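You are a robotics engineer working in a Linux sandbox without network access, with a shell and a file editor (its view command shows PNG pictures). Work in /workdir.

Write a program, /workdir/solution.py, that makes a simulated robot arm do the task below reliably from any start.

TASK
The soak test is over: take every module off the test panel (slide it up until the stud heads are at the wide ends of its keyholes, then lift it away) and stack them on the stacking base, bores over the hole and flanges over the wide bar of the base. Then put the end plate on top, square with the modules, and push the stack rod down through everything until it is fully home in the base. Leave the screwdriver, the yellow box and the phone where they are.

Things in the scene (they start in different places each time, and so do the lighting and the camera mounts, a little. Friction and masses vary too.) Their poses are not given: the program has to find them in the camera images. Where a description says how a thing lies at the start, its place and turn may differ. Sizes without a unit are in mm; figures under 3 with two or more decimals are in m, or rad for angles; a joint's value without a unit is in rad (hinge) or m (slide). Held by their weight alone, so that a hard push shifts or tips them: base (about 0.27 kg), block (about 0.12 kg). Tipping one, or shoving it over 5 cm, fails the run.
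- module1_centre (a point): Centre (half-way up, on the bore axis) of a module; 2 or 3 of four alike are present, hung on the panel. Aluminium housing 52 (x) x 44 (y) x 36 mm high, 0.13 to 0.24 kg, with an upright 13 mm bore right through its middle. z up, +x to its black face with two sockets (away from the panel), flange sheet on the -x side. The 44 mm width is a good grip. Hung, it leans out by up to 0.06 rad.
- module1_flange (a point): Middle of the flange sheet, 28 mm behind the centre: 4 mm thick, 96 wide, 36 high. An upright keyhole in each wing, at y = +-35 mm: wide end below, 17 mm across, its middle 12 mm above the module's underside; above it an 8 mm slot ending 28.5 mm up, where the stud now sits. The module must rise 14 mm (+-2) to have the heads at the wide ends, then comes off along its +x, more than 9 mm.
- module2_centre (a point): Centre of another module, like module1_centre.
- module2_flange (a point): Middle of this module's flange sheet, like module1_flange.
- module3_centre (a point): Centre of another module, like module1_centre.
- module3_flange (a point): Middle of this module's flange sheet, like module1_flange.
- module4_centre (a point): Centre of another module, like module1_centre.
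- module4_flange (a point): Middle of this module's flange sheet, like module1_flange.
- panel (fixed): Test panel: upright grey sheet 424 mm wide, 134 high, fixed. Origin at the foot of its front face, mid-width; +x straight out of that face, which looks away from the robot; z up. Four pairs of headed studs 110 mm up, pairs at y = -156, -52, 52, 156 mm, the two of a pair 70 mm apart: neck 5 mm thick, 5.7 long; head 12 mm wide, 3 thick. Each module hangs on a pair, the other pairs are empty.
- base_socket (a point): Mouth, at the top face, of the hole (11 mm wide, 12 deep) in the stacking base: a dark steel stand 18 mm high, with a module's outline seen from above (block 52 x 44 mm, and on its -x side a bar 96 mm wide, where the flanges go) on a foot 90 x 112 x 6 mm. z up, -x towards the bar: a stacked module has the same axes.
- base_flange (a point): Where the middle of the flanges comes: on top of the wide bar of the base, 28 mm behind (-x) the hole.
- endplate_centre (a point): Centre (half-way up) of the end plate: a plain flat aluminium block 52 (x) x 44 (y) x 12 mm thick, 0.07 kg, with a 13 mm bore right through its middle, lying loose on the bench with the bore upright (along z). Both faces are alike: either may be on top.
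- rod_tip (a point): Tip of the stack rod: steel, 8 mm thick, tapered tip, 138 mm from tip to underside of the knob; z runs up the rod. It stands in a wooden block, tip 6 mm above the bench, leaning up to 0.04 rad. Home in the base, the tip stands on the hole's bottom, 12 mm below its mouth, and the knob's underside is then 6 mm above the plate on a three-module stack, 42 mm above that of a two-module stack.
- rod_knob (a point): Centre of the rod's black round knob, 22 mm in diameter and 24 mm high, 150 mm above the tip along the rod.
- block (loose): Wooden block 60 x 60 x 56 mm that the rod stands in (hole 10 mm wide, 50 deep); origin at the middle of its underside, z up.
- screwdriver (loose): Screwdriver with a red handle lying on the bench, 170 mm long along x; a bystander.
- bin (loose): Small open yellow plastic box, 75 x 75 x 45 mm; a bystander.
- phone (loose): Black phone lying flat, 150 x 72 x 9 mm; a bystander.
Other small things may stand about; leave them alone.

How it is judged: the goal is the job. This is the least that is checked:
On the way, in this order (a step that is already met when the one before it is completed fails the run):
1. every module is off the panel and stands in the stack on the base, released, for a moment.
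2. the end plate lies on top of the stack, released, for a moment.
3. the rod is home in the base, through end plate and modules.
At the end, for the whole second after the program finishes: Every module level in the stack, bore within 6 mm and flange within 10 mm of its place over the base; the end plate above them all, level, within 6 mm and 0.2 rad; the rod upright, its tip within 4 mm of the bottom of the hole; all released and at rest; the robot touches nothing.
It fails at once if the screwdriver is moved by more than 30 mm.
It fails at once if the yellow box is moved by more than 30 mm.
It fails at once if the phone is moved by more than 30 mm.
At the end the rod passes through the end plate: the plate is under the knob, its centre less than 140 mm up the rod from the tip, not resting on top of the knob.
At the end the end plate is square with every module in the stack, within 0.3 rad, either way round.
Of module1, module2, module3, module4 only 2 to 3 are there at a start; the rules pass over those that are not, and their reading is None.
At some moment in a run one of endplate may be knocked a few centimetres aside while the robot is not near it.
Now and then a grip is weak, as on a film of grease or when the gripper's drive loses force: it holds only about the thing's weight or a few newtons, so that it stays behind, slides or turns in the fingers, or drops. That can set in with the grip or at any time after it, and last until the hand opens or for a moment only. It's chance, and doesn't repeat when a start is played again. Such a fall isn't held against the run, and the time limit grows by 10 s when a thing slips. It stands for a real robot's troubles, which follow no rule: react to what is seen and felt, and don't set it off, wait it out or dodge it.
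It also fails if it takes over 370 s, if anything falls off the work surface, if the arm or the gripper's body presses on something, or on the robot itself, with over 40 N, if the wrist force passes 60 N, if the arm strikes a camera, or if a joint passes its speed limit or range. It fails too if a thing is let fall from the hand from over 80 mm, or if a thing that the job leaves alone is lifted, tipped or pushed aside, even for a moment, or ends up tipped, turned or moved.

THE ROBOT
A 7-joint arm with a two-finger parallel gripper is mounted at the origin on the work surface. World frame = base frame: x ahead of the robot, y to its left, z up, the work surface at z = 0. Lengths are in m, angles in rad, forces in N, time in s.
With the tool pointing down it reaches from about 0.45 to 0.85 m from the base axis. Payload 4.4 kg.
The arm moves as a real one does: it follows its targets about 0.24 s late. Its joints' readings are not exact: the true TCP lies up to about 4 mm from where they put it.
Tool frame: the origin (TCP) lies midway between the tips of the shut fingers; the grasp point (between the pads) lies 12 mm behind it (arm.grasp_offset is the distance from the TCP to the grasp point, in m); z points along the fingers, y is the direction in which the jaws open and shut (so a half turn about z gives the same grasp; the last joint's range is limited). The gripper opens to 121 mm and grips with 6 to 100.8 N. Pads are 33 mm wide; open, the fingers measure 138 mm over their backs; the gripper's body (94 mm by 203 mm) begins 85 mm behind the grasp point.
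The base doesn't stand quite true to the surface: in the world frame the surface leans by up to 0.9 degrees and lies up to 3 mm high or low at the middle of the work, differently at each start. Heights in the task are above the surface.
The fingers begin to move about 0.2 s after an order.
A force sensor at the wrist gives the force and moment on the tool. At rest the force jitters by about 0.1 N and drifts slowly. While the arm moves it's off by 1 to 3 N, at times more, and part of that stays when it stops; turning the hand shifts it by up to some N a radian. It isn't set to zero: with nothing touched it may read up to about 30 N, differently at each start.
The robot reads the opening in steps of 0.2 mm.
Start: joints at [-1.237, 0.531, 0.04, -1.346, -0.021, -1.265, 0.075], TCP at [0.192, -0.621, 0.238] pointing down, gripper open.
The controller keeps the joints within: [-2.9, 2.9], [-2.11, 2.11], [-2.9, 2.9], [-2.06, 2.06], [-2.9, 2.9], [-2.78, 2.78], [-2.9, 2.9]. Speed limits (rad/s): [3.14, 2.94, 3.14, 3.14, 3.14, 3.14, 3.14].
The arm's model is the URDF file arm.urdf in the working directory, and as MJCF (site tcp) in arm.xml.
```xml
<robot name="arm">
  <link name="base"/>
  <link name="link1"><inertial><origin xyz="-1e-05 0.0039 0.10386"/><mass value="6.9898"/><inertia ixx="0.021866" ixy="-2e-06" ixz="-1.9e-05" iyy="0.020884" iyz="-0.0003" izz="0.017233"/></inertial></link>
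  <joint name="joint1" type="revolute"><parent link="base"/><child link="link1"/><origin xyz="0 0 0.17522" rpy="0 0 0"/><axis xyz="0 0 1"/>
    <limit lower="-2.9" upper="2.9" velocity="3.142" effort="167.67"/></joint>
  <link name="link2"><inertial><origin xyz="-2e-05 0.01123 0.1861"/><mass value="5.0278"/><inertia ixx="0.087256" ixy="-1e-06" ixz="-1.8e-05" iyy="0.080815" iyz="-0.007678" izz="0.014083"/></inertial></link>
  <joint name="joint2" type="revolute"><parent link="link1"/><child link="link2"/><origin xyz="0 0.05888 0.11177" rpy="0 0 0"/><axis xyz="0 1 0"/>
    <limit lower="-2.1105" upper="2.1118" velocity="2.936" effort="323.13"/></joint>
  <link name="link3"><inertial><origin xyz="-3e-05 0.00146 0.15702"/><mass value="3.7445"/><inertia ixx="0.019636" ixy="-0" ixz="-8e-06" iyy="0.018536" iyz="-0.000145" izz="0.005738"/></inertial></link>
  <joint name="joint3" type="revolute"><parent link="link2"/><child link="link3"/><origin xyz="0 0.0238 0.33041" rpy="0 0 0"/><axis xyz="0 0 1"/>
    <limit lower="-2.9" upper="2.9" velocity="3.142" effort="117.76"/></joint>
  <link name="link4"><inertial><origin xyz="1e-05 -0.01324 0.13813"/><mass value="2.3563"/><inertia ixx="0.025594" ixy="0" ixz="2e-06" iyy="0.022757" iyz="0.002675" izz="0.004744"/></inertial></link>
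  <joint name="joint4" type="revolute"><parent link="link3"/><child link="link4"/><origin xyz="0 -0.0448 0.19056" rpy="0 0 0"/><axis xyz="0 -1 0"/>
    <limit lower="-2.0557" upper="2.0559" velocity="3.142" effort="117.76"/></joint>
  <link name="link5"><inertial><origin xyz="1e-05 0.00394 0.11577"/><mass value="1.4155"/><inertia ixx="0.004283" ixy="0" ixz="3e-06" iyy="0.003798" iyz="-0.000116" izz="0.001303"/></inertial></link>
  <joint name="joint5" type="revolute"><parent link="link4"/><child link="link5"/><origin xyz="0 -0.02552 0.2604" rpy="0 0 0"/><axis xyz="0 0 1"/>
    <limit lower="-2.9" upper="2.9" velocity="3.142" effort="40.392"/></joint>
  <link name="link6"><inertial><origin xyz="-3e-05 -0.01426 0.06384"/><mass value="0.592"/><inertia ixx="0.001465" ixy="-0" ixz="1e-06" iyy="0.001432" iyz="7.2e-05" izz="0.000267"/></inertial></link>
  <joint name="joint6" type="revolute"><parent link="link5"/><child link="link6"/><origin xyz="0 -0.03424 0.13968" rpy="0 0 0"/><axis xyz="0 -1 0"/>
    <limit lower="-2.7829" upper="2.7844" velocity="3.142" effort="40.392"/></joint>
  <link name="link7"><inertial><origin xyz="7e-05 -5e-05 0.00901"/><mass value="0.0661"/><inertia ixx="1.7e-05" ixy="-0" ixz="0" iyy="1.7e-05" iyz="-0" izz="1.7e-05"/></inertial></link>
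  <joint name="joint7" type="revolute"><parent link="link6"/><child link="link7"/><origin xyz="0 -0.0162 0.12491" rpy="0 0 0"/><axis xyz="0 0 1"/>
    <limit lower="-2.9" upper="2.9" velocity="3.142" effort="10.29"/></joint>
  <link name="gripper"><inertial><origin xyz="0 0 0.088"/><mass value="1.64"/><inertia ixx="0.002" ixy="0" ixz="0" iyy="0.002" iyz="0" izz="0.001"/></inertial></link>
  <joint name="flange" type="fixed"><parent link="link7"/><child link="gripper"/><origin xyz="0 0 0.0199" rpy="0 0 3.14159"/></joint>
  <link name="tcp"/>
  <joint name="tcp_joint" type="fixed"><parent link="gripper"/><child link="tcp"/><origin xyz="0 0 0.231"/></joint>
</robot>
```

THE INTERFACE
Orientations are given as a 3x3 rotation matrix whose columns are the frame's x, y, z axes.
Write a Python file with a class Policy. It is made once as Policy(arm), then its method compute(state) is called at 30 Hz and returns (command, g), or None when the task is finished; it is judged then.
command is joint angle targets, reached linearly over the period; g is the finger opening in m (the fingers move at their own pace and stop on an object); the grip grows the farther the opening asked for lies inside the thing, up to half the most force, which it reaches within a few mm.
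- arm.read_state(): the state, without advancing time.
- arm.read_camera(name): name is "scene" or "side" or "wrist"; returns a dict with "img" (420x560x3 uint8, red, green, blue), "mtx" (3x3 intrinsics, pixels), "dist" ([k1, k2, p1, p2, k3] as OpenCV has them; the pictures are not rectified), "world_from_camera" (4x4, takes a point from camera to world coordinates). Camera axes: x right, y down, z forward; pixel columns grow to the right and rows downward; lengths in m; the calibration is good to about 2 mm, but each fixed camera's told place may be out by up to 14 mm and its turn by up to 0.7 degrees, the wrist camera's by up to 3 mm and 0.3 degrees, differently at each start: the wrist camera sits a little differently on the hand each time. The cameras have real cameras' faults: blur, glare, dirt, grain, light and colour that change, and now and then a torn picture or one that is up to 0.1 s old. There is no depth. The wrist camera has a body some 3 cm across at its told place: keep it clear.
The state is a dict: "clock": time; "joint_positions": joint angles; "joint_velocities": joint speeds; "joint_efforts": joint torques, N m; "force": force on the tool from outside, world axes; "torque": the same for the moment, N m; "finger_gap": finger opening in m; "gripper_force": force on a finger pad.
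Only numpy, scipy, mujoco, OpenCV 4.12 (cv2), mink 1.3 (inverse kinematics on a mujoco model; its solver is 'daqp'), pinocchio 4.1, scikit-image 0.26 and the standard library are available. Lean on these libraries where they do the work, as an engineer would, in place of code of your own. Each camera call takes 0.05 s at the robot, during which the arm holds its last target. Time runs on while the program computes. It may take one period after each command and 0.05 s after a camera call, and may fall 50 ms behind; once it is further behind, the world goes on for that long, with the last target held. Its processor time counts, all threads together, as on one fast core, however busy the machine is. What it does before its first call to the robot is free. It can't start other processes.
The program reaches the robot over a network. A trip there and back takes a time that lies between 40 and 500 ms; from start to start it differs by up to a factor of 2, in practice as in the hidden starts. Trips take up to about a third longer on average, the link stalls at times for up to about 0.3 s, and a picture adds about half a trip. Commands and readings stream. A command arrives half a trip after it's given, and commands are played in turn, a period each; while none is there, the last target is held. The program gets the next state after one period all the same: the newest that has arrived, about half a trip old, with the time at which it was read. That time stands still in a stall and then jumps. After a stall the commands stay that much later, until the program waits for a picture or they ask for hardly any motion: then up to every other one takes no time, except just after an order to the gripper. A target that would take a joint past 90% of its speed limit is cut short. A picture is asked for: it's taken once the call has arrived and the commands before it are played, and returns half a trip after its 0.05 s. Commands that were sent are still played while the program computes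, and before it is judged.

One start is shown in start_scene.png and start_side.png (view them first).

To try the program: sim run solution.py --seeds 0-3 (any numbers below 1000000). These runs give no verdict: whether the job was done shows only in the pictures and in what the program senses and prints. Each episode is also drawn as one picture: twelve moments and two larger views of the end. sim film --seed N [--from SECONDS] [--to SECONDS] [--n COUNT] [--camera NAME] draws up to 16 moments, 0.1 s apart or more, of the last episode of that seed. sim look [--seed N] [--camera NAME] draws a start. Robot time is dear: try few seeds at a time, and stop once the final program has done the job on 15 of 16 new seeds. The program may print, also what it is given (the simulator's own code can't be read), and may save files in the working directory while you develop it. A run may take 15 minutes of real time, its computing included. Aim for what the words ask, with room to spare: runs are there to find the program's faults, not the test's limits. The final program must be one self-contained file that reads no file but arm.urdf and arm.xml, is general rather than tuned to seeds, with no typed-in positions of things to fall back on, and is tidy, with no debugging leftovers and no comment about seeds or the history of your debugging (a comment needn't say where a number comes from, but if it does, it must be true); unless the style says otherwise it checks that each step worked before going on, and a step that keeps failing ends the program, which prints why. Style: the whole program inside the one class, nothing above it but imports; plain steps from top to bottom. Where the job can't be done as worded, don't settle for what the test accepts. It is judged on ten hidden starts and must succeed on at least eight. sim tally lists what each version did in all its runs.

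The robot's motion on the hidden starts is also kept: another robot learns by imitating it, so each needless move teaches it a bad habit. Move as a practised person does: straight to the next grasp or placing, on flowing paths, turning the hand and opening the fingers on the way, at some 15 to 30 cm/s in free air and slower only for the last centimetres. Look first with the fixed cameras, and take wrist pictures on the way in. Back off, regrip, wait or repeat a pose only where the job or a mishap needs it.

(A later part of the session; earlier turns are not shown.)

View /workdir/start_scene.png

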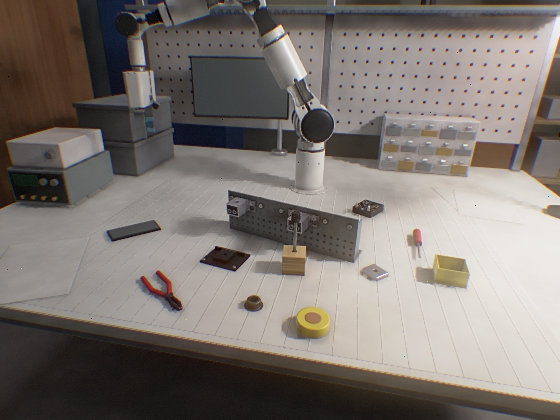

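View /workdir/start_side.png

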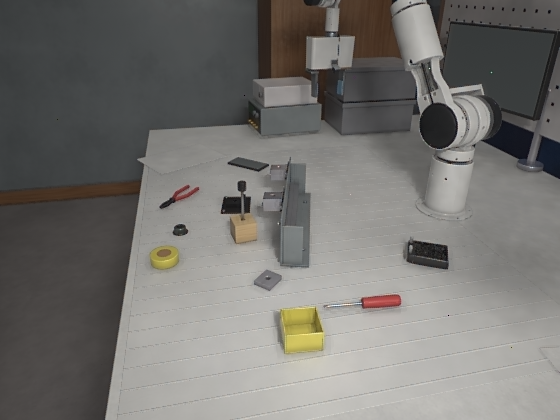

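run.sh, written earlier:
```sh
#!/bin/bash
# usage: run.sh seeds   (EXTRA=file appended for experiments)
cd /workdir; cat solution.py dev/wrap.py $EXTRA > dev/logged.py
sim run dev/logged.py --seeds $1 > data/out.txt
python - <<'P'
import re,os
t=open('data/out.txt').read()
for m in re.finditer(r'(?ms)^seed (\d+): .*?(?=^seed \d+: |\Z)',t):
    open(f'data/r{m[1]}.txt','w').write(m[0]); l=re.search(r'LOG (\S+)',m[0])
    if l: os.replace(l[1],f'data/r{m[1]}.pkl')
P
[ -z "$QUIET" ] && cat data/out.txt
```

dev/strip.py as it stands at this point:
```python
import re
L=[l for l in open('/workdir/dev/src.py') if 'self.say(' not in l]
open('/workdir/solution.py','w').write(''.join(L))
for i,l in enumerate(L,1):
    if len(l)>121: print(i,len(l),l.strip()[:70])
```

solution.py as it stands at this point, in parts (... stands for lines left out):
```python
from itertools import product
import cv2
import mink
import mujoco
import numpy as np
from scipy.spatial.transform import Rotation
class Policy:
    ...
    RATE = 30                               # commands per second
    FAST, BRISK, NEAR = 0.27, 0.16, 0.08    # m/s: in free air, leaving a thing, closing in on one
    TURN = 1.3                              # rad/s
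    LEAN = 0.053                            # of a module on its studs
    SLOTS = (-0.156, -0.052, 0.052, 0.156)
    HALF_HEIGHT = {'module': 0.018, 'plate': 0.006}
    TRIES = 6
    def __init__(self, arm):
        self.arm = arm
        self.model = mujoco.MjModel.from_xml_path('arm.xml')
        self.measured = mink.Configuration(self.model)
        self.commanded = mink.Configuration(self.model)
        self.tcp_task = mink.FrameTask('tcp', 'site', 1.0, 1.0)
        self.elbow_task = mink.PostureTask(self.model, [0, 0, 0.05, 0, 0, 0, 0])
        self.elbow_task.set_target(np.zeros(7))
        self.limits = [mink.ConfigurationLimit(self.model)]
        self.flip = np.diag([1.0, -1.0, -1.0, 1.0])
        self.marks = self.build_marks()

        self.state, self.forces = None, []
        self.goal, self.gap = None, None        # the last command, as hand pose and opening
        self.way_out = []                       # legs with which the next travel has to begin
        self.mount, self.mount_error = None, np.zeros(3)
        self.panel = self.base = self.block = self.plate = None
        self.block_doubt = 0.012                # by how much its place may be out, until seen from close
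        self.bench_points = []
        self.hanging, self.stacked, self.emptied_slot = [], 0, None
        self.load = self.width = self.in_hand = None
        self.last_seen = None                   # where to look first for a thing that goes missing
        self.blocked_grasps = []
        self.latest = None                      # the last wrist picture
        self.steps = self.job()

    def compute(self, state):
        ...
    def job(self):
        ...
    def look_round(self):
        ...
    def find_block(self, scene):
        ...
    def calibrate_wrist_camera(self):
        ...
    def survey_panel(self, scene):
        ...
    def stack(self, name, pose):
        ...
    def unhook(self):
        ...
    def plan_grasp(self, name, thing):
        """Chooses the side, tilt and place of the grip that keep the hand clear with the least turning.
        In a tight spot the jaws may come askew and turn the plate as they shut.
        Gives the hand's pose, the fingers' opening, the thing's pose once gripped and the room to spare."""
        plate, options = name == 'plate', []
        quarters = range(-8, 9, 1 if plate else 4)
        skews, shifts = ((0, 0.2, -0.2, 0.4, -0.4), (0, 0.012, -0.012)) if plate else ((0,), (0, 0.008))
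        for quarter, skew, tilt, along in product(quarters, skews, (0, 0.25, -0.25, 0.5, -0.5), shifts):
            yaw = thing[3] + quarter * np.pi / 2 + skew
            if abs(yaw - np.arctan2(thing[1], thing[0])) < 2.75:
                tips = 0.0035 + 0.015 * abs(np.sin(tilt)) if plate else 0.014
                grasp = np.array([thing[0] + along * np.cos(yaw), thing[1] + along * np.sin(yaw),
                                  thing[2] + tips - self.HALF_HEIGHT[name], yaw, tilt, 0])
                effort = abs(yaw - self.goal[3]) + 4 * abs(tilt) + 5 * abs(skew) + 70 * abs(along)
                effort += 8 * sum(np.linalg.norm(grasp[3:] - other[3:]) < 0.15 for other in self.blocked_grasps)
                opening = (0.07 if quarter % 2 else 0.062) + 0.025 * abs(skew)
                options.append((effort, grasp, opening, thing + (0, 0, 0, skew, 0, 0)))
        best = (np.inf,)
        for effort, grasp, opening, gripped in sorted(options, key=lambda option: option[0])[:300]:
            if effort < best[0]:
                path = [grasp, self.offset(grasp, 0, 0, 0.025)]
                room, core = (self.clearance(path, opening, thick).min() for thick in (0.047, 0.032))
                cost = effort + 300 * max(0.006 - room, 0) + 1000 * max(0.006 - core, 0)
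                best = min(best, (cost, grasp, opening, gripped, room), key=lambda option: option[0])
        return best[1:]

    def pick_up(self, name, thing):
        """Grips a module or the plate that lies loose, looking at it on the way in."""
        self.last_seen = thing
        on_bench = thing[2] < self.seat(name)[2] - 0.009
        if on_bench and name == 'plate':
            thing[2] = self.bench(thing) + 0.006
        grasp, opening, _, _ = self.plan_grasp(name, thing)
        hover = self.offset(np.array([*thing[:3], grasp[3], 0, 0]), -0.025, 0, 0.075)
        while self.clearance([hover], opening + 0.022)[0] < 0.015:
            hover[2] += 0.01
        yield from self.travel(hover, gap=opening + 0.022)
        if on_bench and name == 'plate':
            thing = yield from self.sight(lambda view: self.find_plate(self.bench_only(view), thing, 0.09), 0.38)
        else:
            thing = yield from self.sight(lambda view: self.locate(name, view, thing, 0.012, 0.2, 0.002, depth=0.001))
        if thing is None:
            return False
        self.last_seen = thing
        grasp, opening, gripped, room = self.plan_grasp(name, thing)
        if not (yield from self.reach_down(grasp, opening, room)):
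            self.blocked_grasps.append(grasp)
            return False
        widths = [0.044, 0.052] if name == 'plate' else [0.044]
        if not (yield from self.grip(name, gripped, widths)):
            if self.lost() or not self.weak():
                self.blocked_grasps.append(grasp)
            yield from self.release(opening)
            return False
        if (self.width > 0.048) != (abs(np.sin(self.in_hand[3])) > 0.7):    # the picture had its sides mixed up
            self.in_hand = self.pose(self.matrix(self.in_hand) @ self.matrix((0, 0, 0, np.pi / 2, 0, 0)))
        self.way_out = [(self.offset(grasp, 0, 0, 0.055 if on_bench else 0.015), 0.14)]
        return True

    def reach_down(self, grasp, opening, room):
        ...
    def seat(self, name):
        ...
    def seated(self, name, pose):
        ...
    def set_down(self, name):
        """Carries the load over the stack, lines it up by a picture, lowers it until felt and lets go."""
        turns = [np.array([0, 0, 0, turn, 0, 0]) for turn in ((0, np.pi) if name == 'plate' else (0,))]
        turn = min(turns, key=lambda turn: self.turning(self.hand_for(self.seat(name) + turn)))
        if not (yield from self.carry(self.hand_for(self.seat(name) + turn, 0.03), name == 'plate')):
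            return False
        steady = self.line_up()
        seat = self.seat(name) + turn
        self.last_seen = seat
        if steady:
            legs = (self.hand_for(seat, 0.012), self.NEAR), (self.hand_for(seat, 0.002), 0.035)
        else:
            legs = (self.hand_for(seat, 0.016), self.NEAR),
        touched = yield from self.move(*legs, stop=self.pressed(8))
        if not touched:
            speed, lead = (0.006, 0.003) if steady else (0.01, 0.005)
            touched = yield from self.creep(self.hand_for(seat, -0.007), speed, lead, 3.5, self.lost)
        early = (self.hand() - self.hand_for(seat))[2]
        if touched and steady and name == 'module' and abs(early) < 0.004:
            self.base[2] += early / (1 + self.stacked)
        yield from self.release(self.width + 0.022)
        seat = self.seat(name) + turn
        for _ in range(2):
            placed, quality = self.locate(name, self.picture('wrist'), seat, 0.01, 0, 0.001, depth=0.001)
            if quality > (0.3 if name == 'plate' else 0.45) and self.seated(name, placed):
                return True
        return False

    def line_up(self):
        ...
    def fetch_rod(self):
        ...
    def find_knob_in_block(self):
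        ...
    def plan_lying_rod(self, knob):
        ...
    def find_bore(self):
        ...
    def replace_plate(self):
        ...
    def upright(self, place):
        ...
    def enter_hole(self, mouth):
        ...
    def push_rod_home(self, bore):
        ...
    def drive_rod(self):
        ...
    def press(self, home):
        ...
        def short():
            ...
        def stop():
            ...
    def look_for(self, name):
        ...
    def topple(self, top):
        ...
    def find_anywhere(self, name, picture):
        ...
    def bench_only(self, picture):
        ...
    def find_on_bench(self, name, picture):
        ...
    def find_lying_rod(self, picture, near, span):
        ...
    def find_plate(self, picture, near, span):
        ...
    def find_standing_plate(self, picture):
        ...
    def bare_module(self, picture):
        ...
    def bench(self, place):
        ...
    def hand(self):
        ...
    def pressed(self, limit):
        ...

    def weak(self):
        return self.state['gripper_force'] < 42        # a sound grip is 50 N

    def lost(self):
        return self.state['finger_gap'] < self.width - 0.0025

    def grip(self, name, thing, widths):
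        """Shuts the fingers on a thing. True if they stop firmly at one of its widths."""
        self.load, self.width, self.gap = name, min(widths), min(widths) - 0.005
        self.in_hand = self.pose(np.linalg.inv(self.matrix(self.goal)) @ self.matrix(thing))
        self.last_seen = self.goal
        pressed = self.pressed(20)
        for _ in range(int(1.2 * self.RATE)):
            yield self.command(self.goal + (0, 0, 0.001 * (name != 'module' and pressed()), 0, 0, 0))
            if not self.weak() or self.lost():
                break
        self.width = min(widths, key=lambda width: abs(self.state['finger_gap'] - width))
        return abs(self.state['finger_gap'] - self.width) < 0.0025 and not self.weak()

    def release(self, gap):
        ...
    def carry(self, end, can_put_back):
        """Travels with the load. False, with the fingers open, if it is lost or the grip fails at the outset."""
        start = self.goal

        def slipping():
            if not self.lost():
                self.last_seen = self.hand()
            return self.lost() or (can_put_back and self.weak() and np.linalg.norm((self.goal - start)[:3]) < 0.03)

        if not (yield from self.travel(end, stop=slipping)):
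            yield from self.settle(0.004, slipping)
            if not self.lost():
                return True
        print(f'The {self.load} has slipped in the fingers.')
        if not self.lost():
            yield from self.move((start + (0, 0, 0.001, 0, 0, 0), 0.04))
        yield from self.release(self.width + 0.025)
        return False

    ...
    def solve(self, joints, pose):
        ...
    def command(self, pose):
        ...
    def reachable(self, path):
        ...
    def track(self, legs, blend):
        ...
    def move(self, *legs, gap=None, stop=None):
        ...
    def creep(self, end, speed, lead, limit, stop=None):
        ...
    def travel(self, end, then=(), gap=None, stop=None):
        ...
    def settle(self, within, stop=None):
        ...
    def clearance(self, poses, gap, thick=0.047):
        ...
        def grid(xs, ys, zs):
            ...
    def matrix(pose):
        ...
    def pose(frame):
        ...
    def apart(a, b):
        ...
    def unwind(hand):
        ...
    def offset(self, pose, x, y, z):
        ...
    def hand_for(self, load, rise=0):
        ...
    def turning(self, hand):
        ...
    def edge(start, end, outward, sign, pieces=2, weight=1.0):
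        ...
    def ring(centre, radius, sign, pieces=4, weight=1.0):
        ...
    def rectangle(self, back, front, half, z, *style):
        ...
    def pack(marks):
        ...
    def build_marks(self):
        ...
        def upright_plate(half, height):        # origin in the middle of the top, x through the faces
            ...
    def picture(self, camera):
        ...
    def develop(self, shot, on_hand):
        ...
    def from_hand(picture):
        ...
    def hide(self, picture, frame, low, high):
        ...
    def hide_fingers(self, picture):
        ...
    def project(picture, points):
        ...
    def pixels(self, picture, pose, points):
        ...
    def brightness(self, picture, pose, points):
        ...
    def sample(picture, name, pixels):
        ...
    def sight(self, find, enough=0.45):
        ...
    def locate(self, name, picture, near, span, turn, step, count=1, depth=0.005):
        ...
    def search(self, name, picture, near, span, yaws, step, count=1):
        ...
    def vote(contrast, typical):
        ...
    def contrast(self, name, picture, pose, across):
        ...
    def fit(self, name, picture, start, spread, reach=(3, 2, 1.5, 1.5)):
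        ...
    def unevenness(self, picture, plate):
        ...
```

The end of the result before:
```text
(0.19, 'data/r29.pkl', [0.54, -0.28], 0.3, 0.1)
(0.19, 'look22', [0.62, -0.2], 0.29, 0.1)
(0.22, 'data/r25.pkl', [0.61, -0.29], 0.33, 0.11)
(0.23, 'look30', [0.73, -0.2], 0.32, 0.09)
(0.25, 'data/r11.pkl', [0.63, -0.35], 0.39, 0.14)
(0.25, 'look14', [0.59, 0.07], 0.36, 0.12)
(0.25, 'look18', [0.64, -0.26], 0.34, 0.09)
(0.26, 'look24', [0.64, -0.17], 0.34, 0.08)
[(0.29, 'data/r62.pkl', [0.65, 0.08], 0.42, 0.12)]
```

```bash
cd /workdir && cat > dev/ends.py <<'E'
import sys,glob,cv2,numpy as np
ims=[]
for sd in sys.argv[1:]:
    f=max(glob.glob(f'pics/film_*_{sd}.png'),key=lambda n:int(n.split('_')[1])); im=cv2.imread(f); a=im[675:1000,130:470]; b=im[740:1065,680:1120]
    x=cv2.resize(np.hstack([a,b]),None,fx=1.25,fy=1.25,interpolation=cv2.INTER_CUBIC); cv2.putText(x,sd,(5,25),0,.9,(0,0,255),2); ims.append(x)
while len(ims)%2: ims.append(ims[0]*0)
cv2.imwrite('dev/m.png',np.vstack([np.hstack(ims[i:i+2]) for i in range(0,len(ims),2)]))
E
sim run solution.py --seeds 64-67 | tee fin/b.txt; python dev/ends.py 60 61 63 64 65 66 67
```

View /workdir/dev/m.png

```text
seed 64: ran (69.73 s, 0.13 s of it while the program computed)
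  peaks (forces smoothed over 0.04 s; joint_speed as a share of its limit): {'wrist_N': 18.8, 'joint_speed': 0.19}
  printed:
    The rod has slipped in the fingers.
    Done: the rod is home through the end plate and 3 modules.
seed 65: ran (146.09 s, 2.81 s of it while the program computed)
  peaks (forces smoothed over 0.04 s; joint_speed as a share of its limit): {'wrist_N': 27.96, 'joint_speed': 0.38}
  printed:
    Looking for the module.
    The end plate is out of place: putting the rod back first.
    Looking for the plate.
    The plate has slipped in the fingers.
    Looking for the plate.
    Looking for the plate.
    The plate has slipped in the fingers.
    Looking for the plate.
    Looking for the plate.
    Done: the rod is home through the end plate and 3 modules.
seed 66: ran (62.13 s, 0.28 s of it while the program computed)
  peaks (forces smoothed over 0.04 s; joint_speed as a share of its limit): {'wrist_N': 21.9, 'joint_speed': 0.27}
  printed:
    Done: the rod is home through the end plate and 3 modules.
seed 67: ran (63.84 s, 0.19 s of it while the program computed)
  peaks (forces smoothed over 0.04 s; joint_speed as a share of its limit): {'wrist_N': 19.06, 'joint_speed': 0.28}
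  printed:
    Done: the rod is home through the end plate and 3 modules.
seed 64 drawn, picture: /workdir/pics/film_51_64.png
seed 65 drawn, picture: /workdir/pics/film_51_65.png
seed 66 drawn, picture: /workdir/pics/film_51_66.png
seed 67 drawn, picture: /workdir/pics/film_51_67.png
4 run
```

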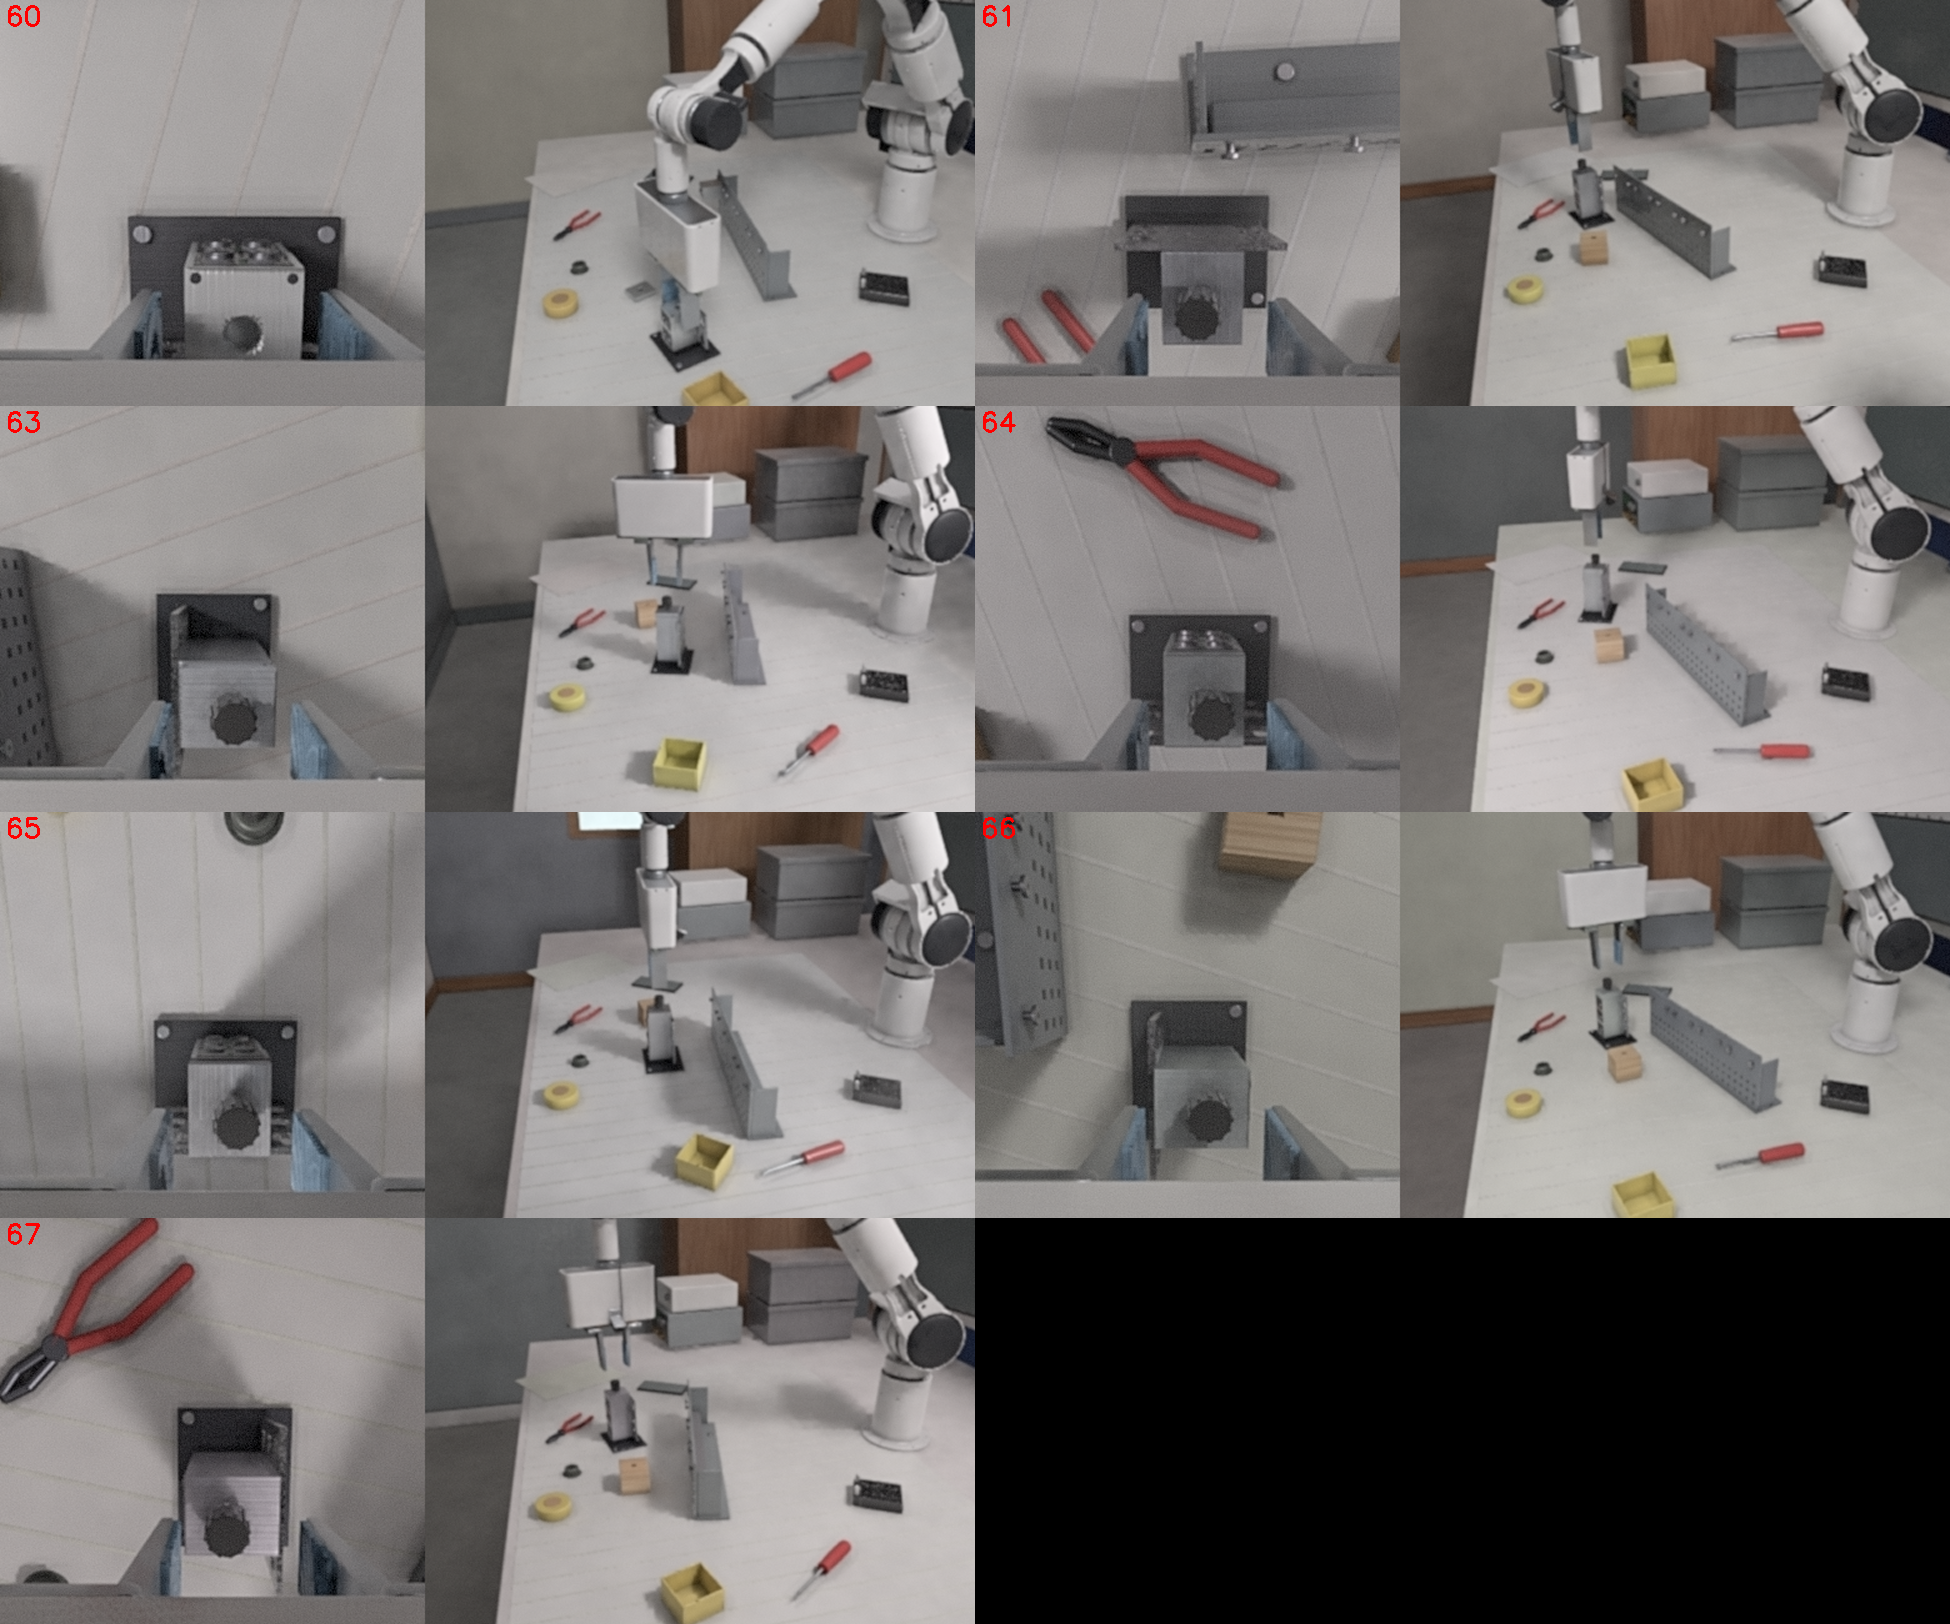

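```bash
cd /workdir && sim film --seed 65 --from 8 --to 45 --n 16 --camera wrist; sim film --seed 65 --from 76 --to 130 --n 16 --camera wrist
```

```text
picture: /workdir/pics/part_11_65.png
picture: /workdir/pics/part_12_65.png
```

View /workdir/pics/part_11_65.png

View /workdir/pics/part_12_65.png

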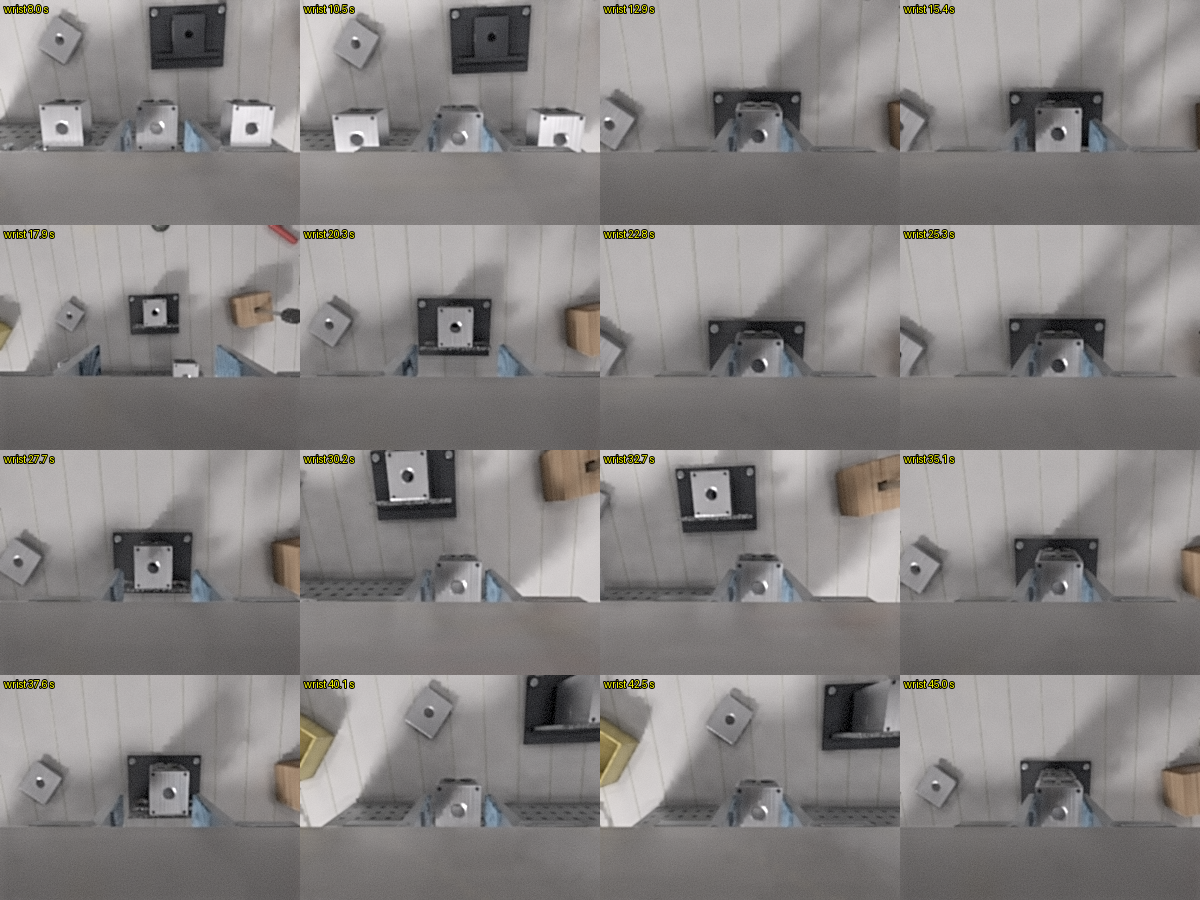

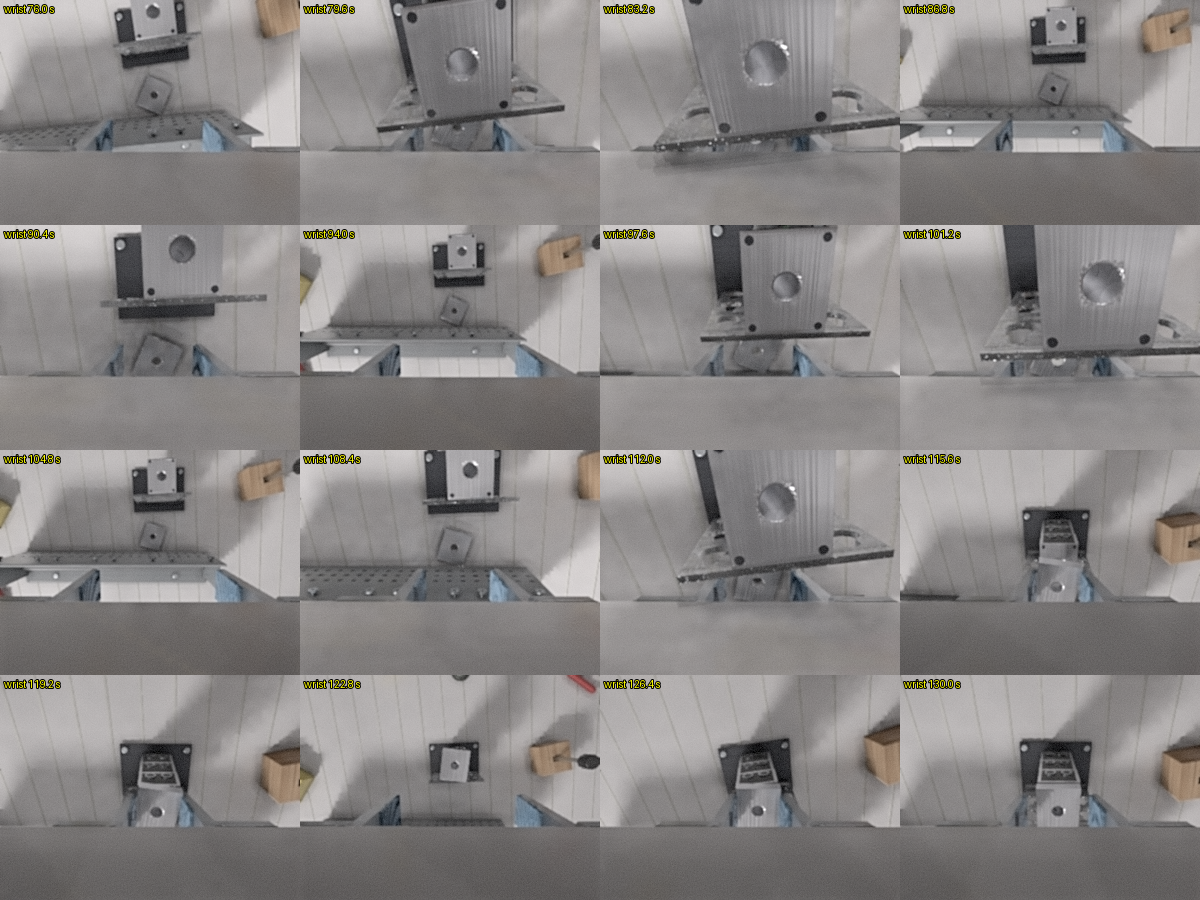

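```bash
cd /workdir && python - <<'E'
s=open('dev/src.py').read()
def rep(a,b):
    global s
    assert s.count(a)==1,(s.count(a),a); s=s.replace(a,b)
rep("""        In a tight spot the jaws may come askew and turn the plate as they shut.
        Gives the hand's pose, the fingers' opening, the thing's pose once gripped and the room to spare.""","""        In a tight spot the jaws may come askew to the plate's sides.
        Gives the hand's pose, the fingers' opening, that skew and the room to spare.""")
rep("options.append((effort, grasp, opening, thing + (0, 0, 0, skew, 0, 0)))","options.append((effort, grasp, opening, skew))")
rep("for effort, grasp, opening, gripped in sorted","for effort, grasp, opening, skew in sorted")
rep("(cost, grasp, opening, gripped, room)","(cost, grasp, opening, skew, room)")
rep("grasp, opening, gripped, room = self.plan_grasp(name, thing)","grasp, opening, skew, room = self.plan_grasp(name, thing)")
rep("""        widths = [0.044, 0.052] if name == 'plate' else [0.044]
        if not (yield from self.grip(name, gripped, widths)):
""","""        width = 0.052 if abs(np.sin(grasp[3] - thing[3])) > 0.7 else 0.044
        widths = [0.044, 0.052] if name == 'plate' and not skew else [width]
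        if not (yield from self.grip(name, thing, widths, skew)):
""")
rep("""        if (self.width > 0.048) != (abs(np.sin(self.in_hand[3])) > 0.7):    # the picture had its sides mixed up
            self.in_hand = self.pose(self.matrix(self.in_hand) @ self.matrix((0, 0, 0, np.pi / 2, 0, 0)))
""","""        if self.width != width:     # the picture had the plate's sides mixed up
            self.turn_in_hand(np.pi / 2)
        self.feel_skew()
""")
rep("""        steady = self.line_up()
""","""        self.feel_skew()
        steady = self.line_up()
""")
rep("yield from self.release(self.width + 0.022)","yield from self.release(self.state['finger_gap'] + 0.022)")
rep("yield from self.release(self.width + 0.025)","yield from self.release(self.width + 0.025 + 0.025 * abs(self.skew))")
rep('''    def grip(self, name, thing, widths):
        """Shuts the fingers on a thing. True if they stop firmly at one of its widths."""
        self.load, self.width, self.gap = name, min(widths), min(widths) - 0.005
''','''    def grip(self, name, thing, widths, skew=0):
        """Shuts the fingers on a thing. True if they stop firmly at one of its widths."""
        self.load, self.width, self.gap, self.skew = name, min(widths), min(widths) - 0.005, skew
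''')
rep("""        return abs(self.state['finger_gap'] - self.width) < 0.0025 and not self.weak()
""",'''        return -0.0025 < self.state['finger_gap'] - self.width < 0.0025 + 0.05 * abs(skew) and not self.weak()

    def feel_skew(self):
        """A plate gripped askew turns square or stays wedged between the pads' edges. The opening tells how far."""
        extra = max(self.state['finger_gap'] - self.width, 0)
        left = np.sign(self.skew) * (np.sqrt(0.033 ** 2 + 2 * self.width * extra) - 0.033) / self.width
        self.turn_in_hand(self.skew - left)
        self.skew = left

    def turn_in_hand(self, angle):
        self.in_hand = self.pose(self.matrix(self.in_hand) @ self.matrix((0, 0, 0, angle, 0, 0)))
''')
rep("        self.load = self.width = self.in_hand = None\n","        self.load = self.width = self.in_hand = self.skew = None\n")
rep("TRIES = 6","TRIES = 7")
open('dev/src.py','w').write(s)
E
cat > dev/inj4.py <<'E'

_Q = Policy
class Policy(_Q):
    def job(s):
        s.commanded.update(s.state['joint_positions']); s.goal, s.gap = s.hand(), s.state['finger_gap']
        scene = s.look_round(); s.calibrate_wrist_camera(); yield from s.survey_panel(scene)
        yield from s.stack('module', s.hanging[0]); s.stacked += 1
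        orig = s.plan_grasp; k = 0.4 if s.base[1] > 0.1 else -0.2
        def pg(name, thing):
            g, o, _, room = orig(name, thing)
            if thing[2] > .03: return g, o, _, room
            yaw = min((thing[3]+q*np.pi/2 for q in range(-4,5)), key=abs); o = .07 if abs(np.sin(yaw-thing[3])) > .7 else .062
            g[3] = yaw + k
            return g, o + .025*abs(k), k, room
        s.plan_grasp = pg
        yield from s.stack('plate', s.plate); s.say('OK', s.skew)
E
EXTRA=dev/inj4.py QUIET=1 dev/run.sh 60,62; cut -c1-150 data/out.txt | grep -v -E "fingers \[|scene|screws|module \[|base \[|from above|slots|sight"
```

```text
seed 60: ran (23.6 s, 0.18 s of it while the program computed)
  peaks (forces smoothed over 0.04 s; joint_speed as a share of its limit): {'wrist_N': 13.96, 'joint_speed': 0.29}
  printed:
    3.7   on bench? [0.5992 0.3227 0.0058 0.7063 0.     0.    ] 0.2806
    7.5 grip 0.0439 50.4087
    10.7 held [-0.0001  0.0001  0.0001  0.      0.     -0.    ] 0.7264
    12.6 touch True -0.0011
    13.1 placed [ 0.0006  0.0004 -0.0001 -0.0039 -0.      0.    ] 0.7521
    13.1 grasp 0.0426 [0.699  0.108  0.0054 0.26   0.     0.    ] 0.062 0.0631
    15.2 loose [ 0.6975  0.1089  0.0077  0.4192 -0.     -0.    ] [-0.0015  0.0009 -0.0002  0.1592 -0.     -0.    ]
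    15.2 grasp 0.2408 [0.6975 0.1089 0.0052 0.4192 0.     0.    ] 0.062 0.0635
    17.6 grip 0.048 44.8074
    19.4 held [ 0.0001 -0.0002  0.0003  0.      0.      0.    ] 0.505
    21.4 touch True -0.0007
    21.8 placed [ 0.0009  0.0002  0.0008 -0.0162  0.     -0.    ] 0.5421
    21.8 OK 0.114
    LOG data/t344919223.pkl
seed 62: stopped at 16.92 s: the force at the wrist passed 60 N (16.92 s, 0.31 s of it while the program computed)
  peaks (forces smoothed over 0.04 s; joint_speed as a share of its limit): {'wrist_N': 71.56, 'joint_speed': 0.28}
  printed:
    4.0   on bench? [ 0.6064  0.2178  0.0038  2.7385  0.     -0.    ] 0.7361
    7.4 grip 0.0439 50.1479
    10.4 held [ 0.0002  0.0003 -0.0003 -0.     -0.     -0.    ] 0.6734
    12.3 touch True 0.0002
    12.7 placed [ 0.0004 -0.0001 -0.0002 -0.004  -0.     -0.    ] 0.7058
    12.7 grasp 3.0611 [ 0.6064  0.2178  0.0074 -0.0031  0.25    0.    ] 0.072 0.0069
    15.9 loose [0.6088 0.2189 0.0061 2.7388 0.     0.    ] [ 0.0024  0.0011 -0.0001  0.0003  0.      0.    ]
    15.9 grasp 3.6003 [ 0.6088  0.2189  0.0073 -0.0027  0.25    0.    ] 0.072 0.0081
seed 60 drawn, picture: /workdir/pics/film_53_60.png
seed 62 drawn, picture: /workdir/pics/film_53_62.png
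2 run
```

```bash
cd /workdir && python dev/strip.py; md5sum solution.py; sim run solution.py --seeds 68-71 | tee fin/c.txt | grep -v drawn; sim run solution.py --seeds 72-75 | tee fin/d.txt | grep -v drawn; python dev/ends.py 68 69 70 71 72 73 74 75
```

View /workdir/dev/m.png

```text
34ebee835b525581cad9f851d1b8ab8a  solution.py
seed 68: ran (55.42 s, 0.19 s of it while the program computed)
  peaks (forces smoothed over 0.04 s; joint_speed as a share of its limit): {'wrist_N': 16.69, 'joint_speed': 0.22}
  printed:
    The grip on the module is weak.
    Done: the rod is home through the end plate and 2 modules.
seed 69: ran (62.25 s, 0.13 s of it while the program computed)
  peaks (forces smoothed over 0.04 s; joint_speed as a share of its limit): {'wrist_N': 20.04, 'joint_speed': 0.31}
  printed:
    Done: the rod is home through the end plate and 3 modules.
seed 70: ran (49.77 s, 0.19 s of it while the program computed)
  peaks (forces smoothed over 0.04 s; joint_speed as a share of its limit): {'wrist_N': 16.71, 'joint_speed': 0.19}
  printed:
    Done: the rod is home through the end plate and 2 modules.
seed 71: ran (50.48 s, 0.16 s of it while the program computed)
  peaks (forces smoothed over 0.04 s; joint_speed as a share of its limit): {'wrist_N': 20.56, 'joint_speed': 0.27}
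  printed:
    Done: the rod is home through the end plate and 2 modules.
4 run
seed 72: stopped at 70.60 s: the force at the wrist passed 60 N (70.6 s, 0.22 s of it while the program computed)
  peaks (forces smoothed over 0.04 s; joint_speed as a share of its limit): {'wrist_N': 60.45, 'joint_speed': 0.24}
seed 73: ran (3.73 s, 0.17 s of it while the program computed)
  peaks (forces smoothed over 0.04 s; joint_speed as a share of its limit): {'wrist_N': 0.03, 'joint_speed': 0.0}
  printed:
    Stopped: the scene camera does not show the panel, the base and the block
seed 74: ran (58.53 s, 0.14 s of it while the program computed)
  peaks (forces smoothed over 0.04 s; joint_speed as a share of its limit): {'wrist_N': 25.51, 'joint_speed': 0.35}
  printed:
    The rod has slipped in the fingers.
    Done: the rod is home through the end plate and 2 modules.
seed 75: ran (74.32 s, 0.2 s of it while the program computed)
  peaks (forces smoothed over 0.04 s; joint_speed as a share of its limit): {'wrist_N': 20.95, 'joint_speed': 0.21}
  printed:
    The grip on the module is weak.
    The grip on the module is weak.
    The grip on the module is weak.
    Done: the rod is home through the end plate and 3 modules.
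4 run
Traceback (most recent call last):
  File "/workdir/dev/ends.py", line 4, in <module>
    f=max(glob.glob(f'pics/film_*_{sd}.png'),key=lambda n:int(n.split('_')[1])); im=cv2.imread(f); a=im[675:1000,130:470]; b=im[740:1065,680:1120]
ValueError: max() iterable argument is empty
```

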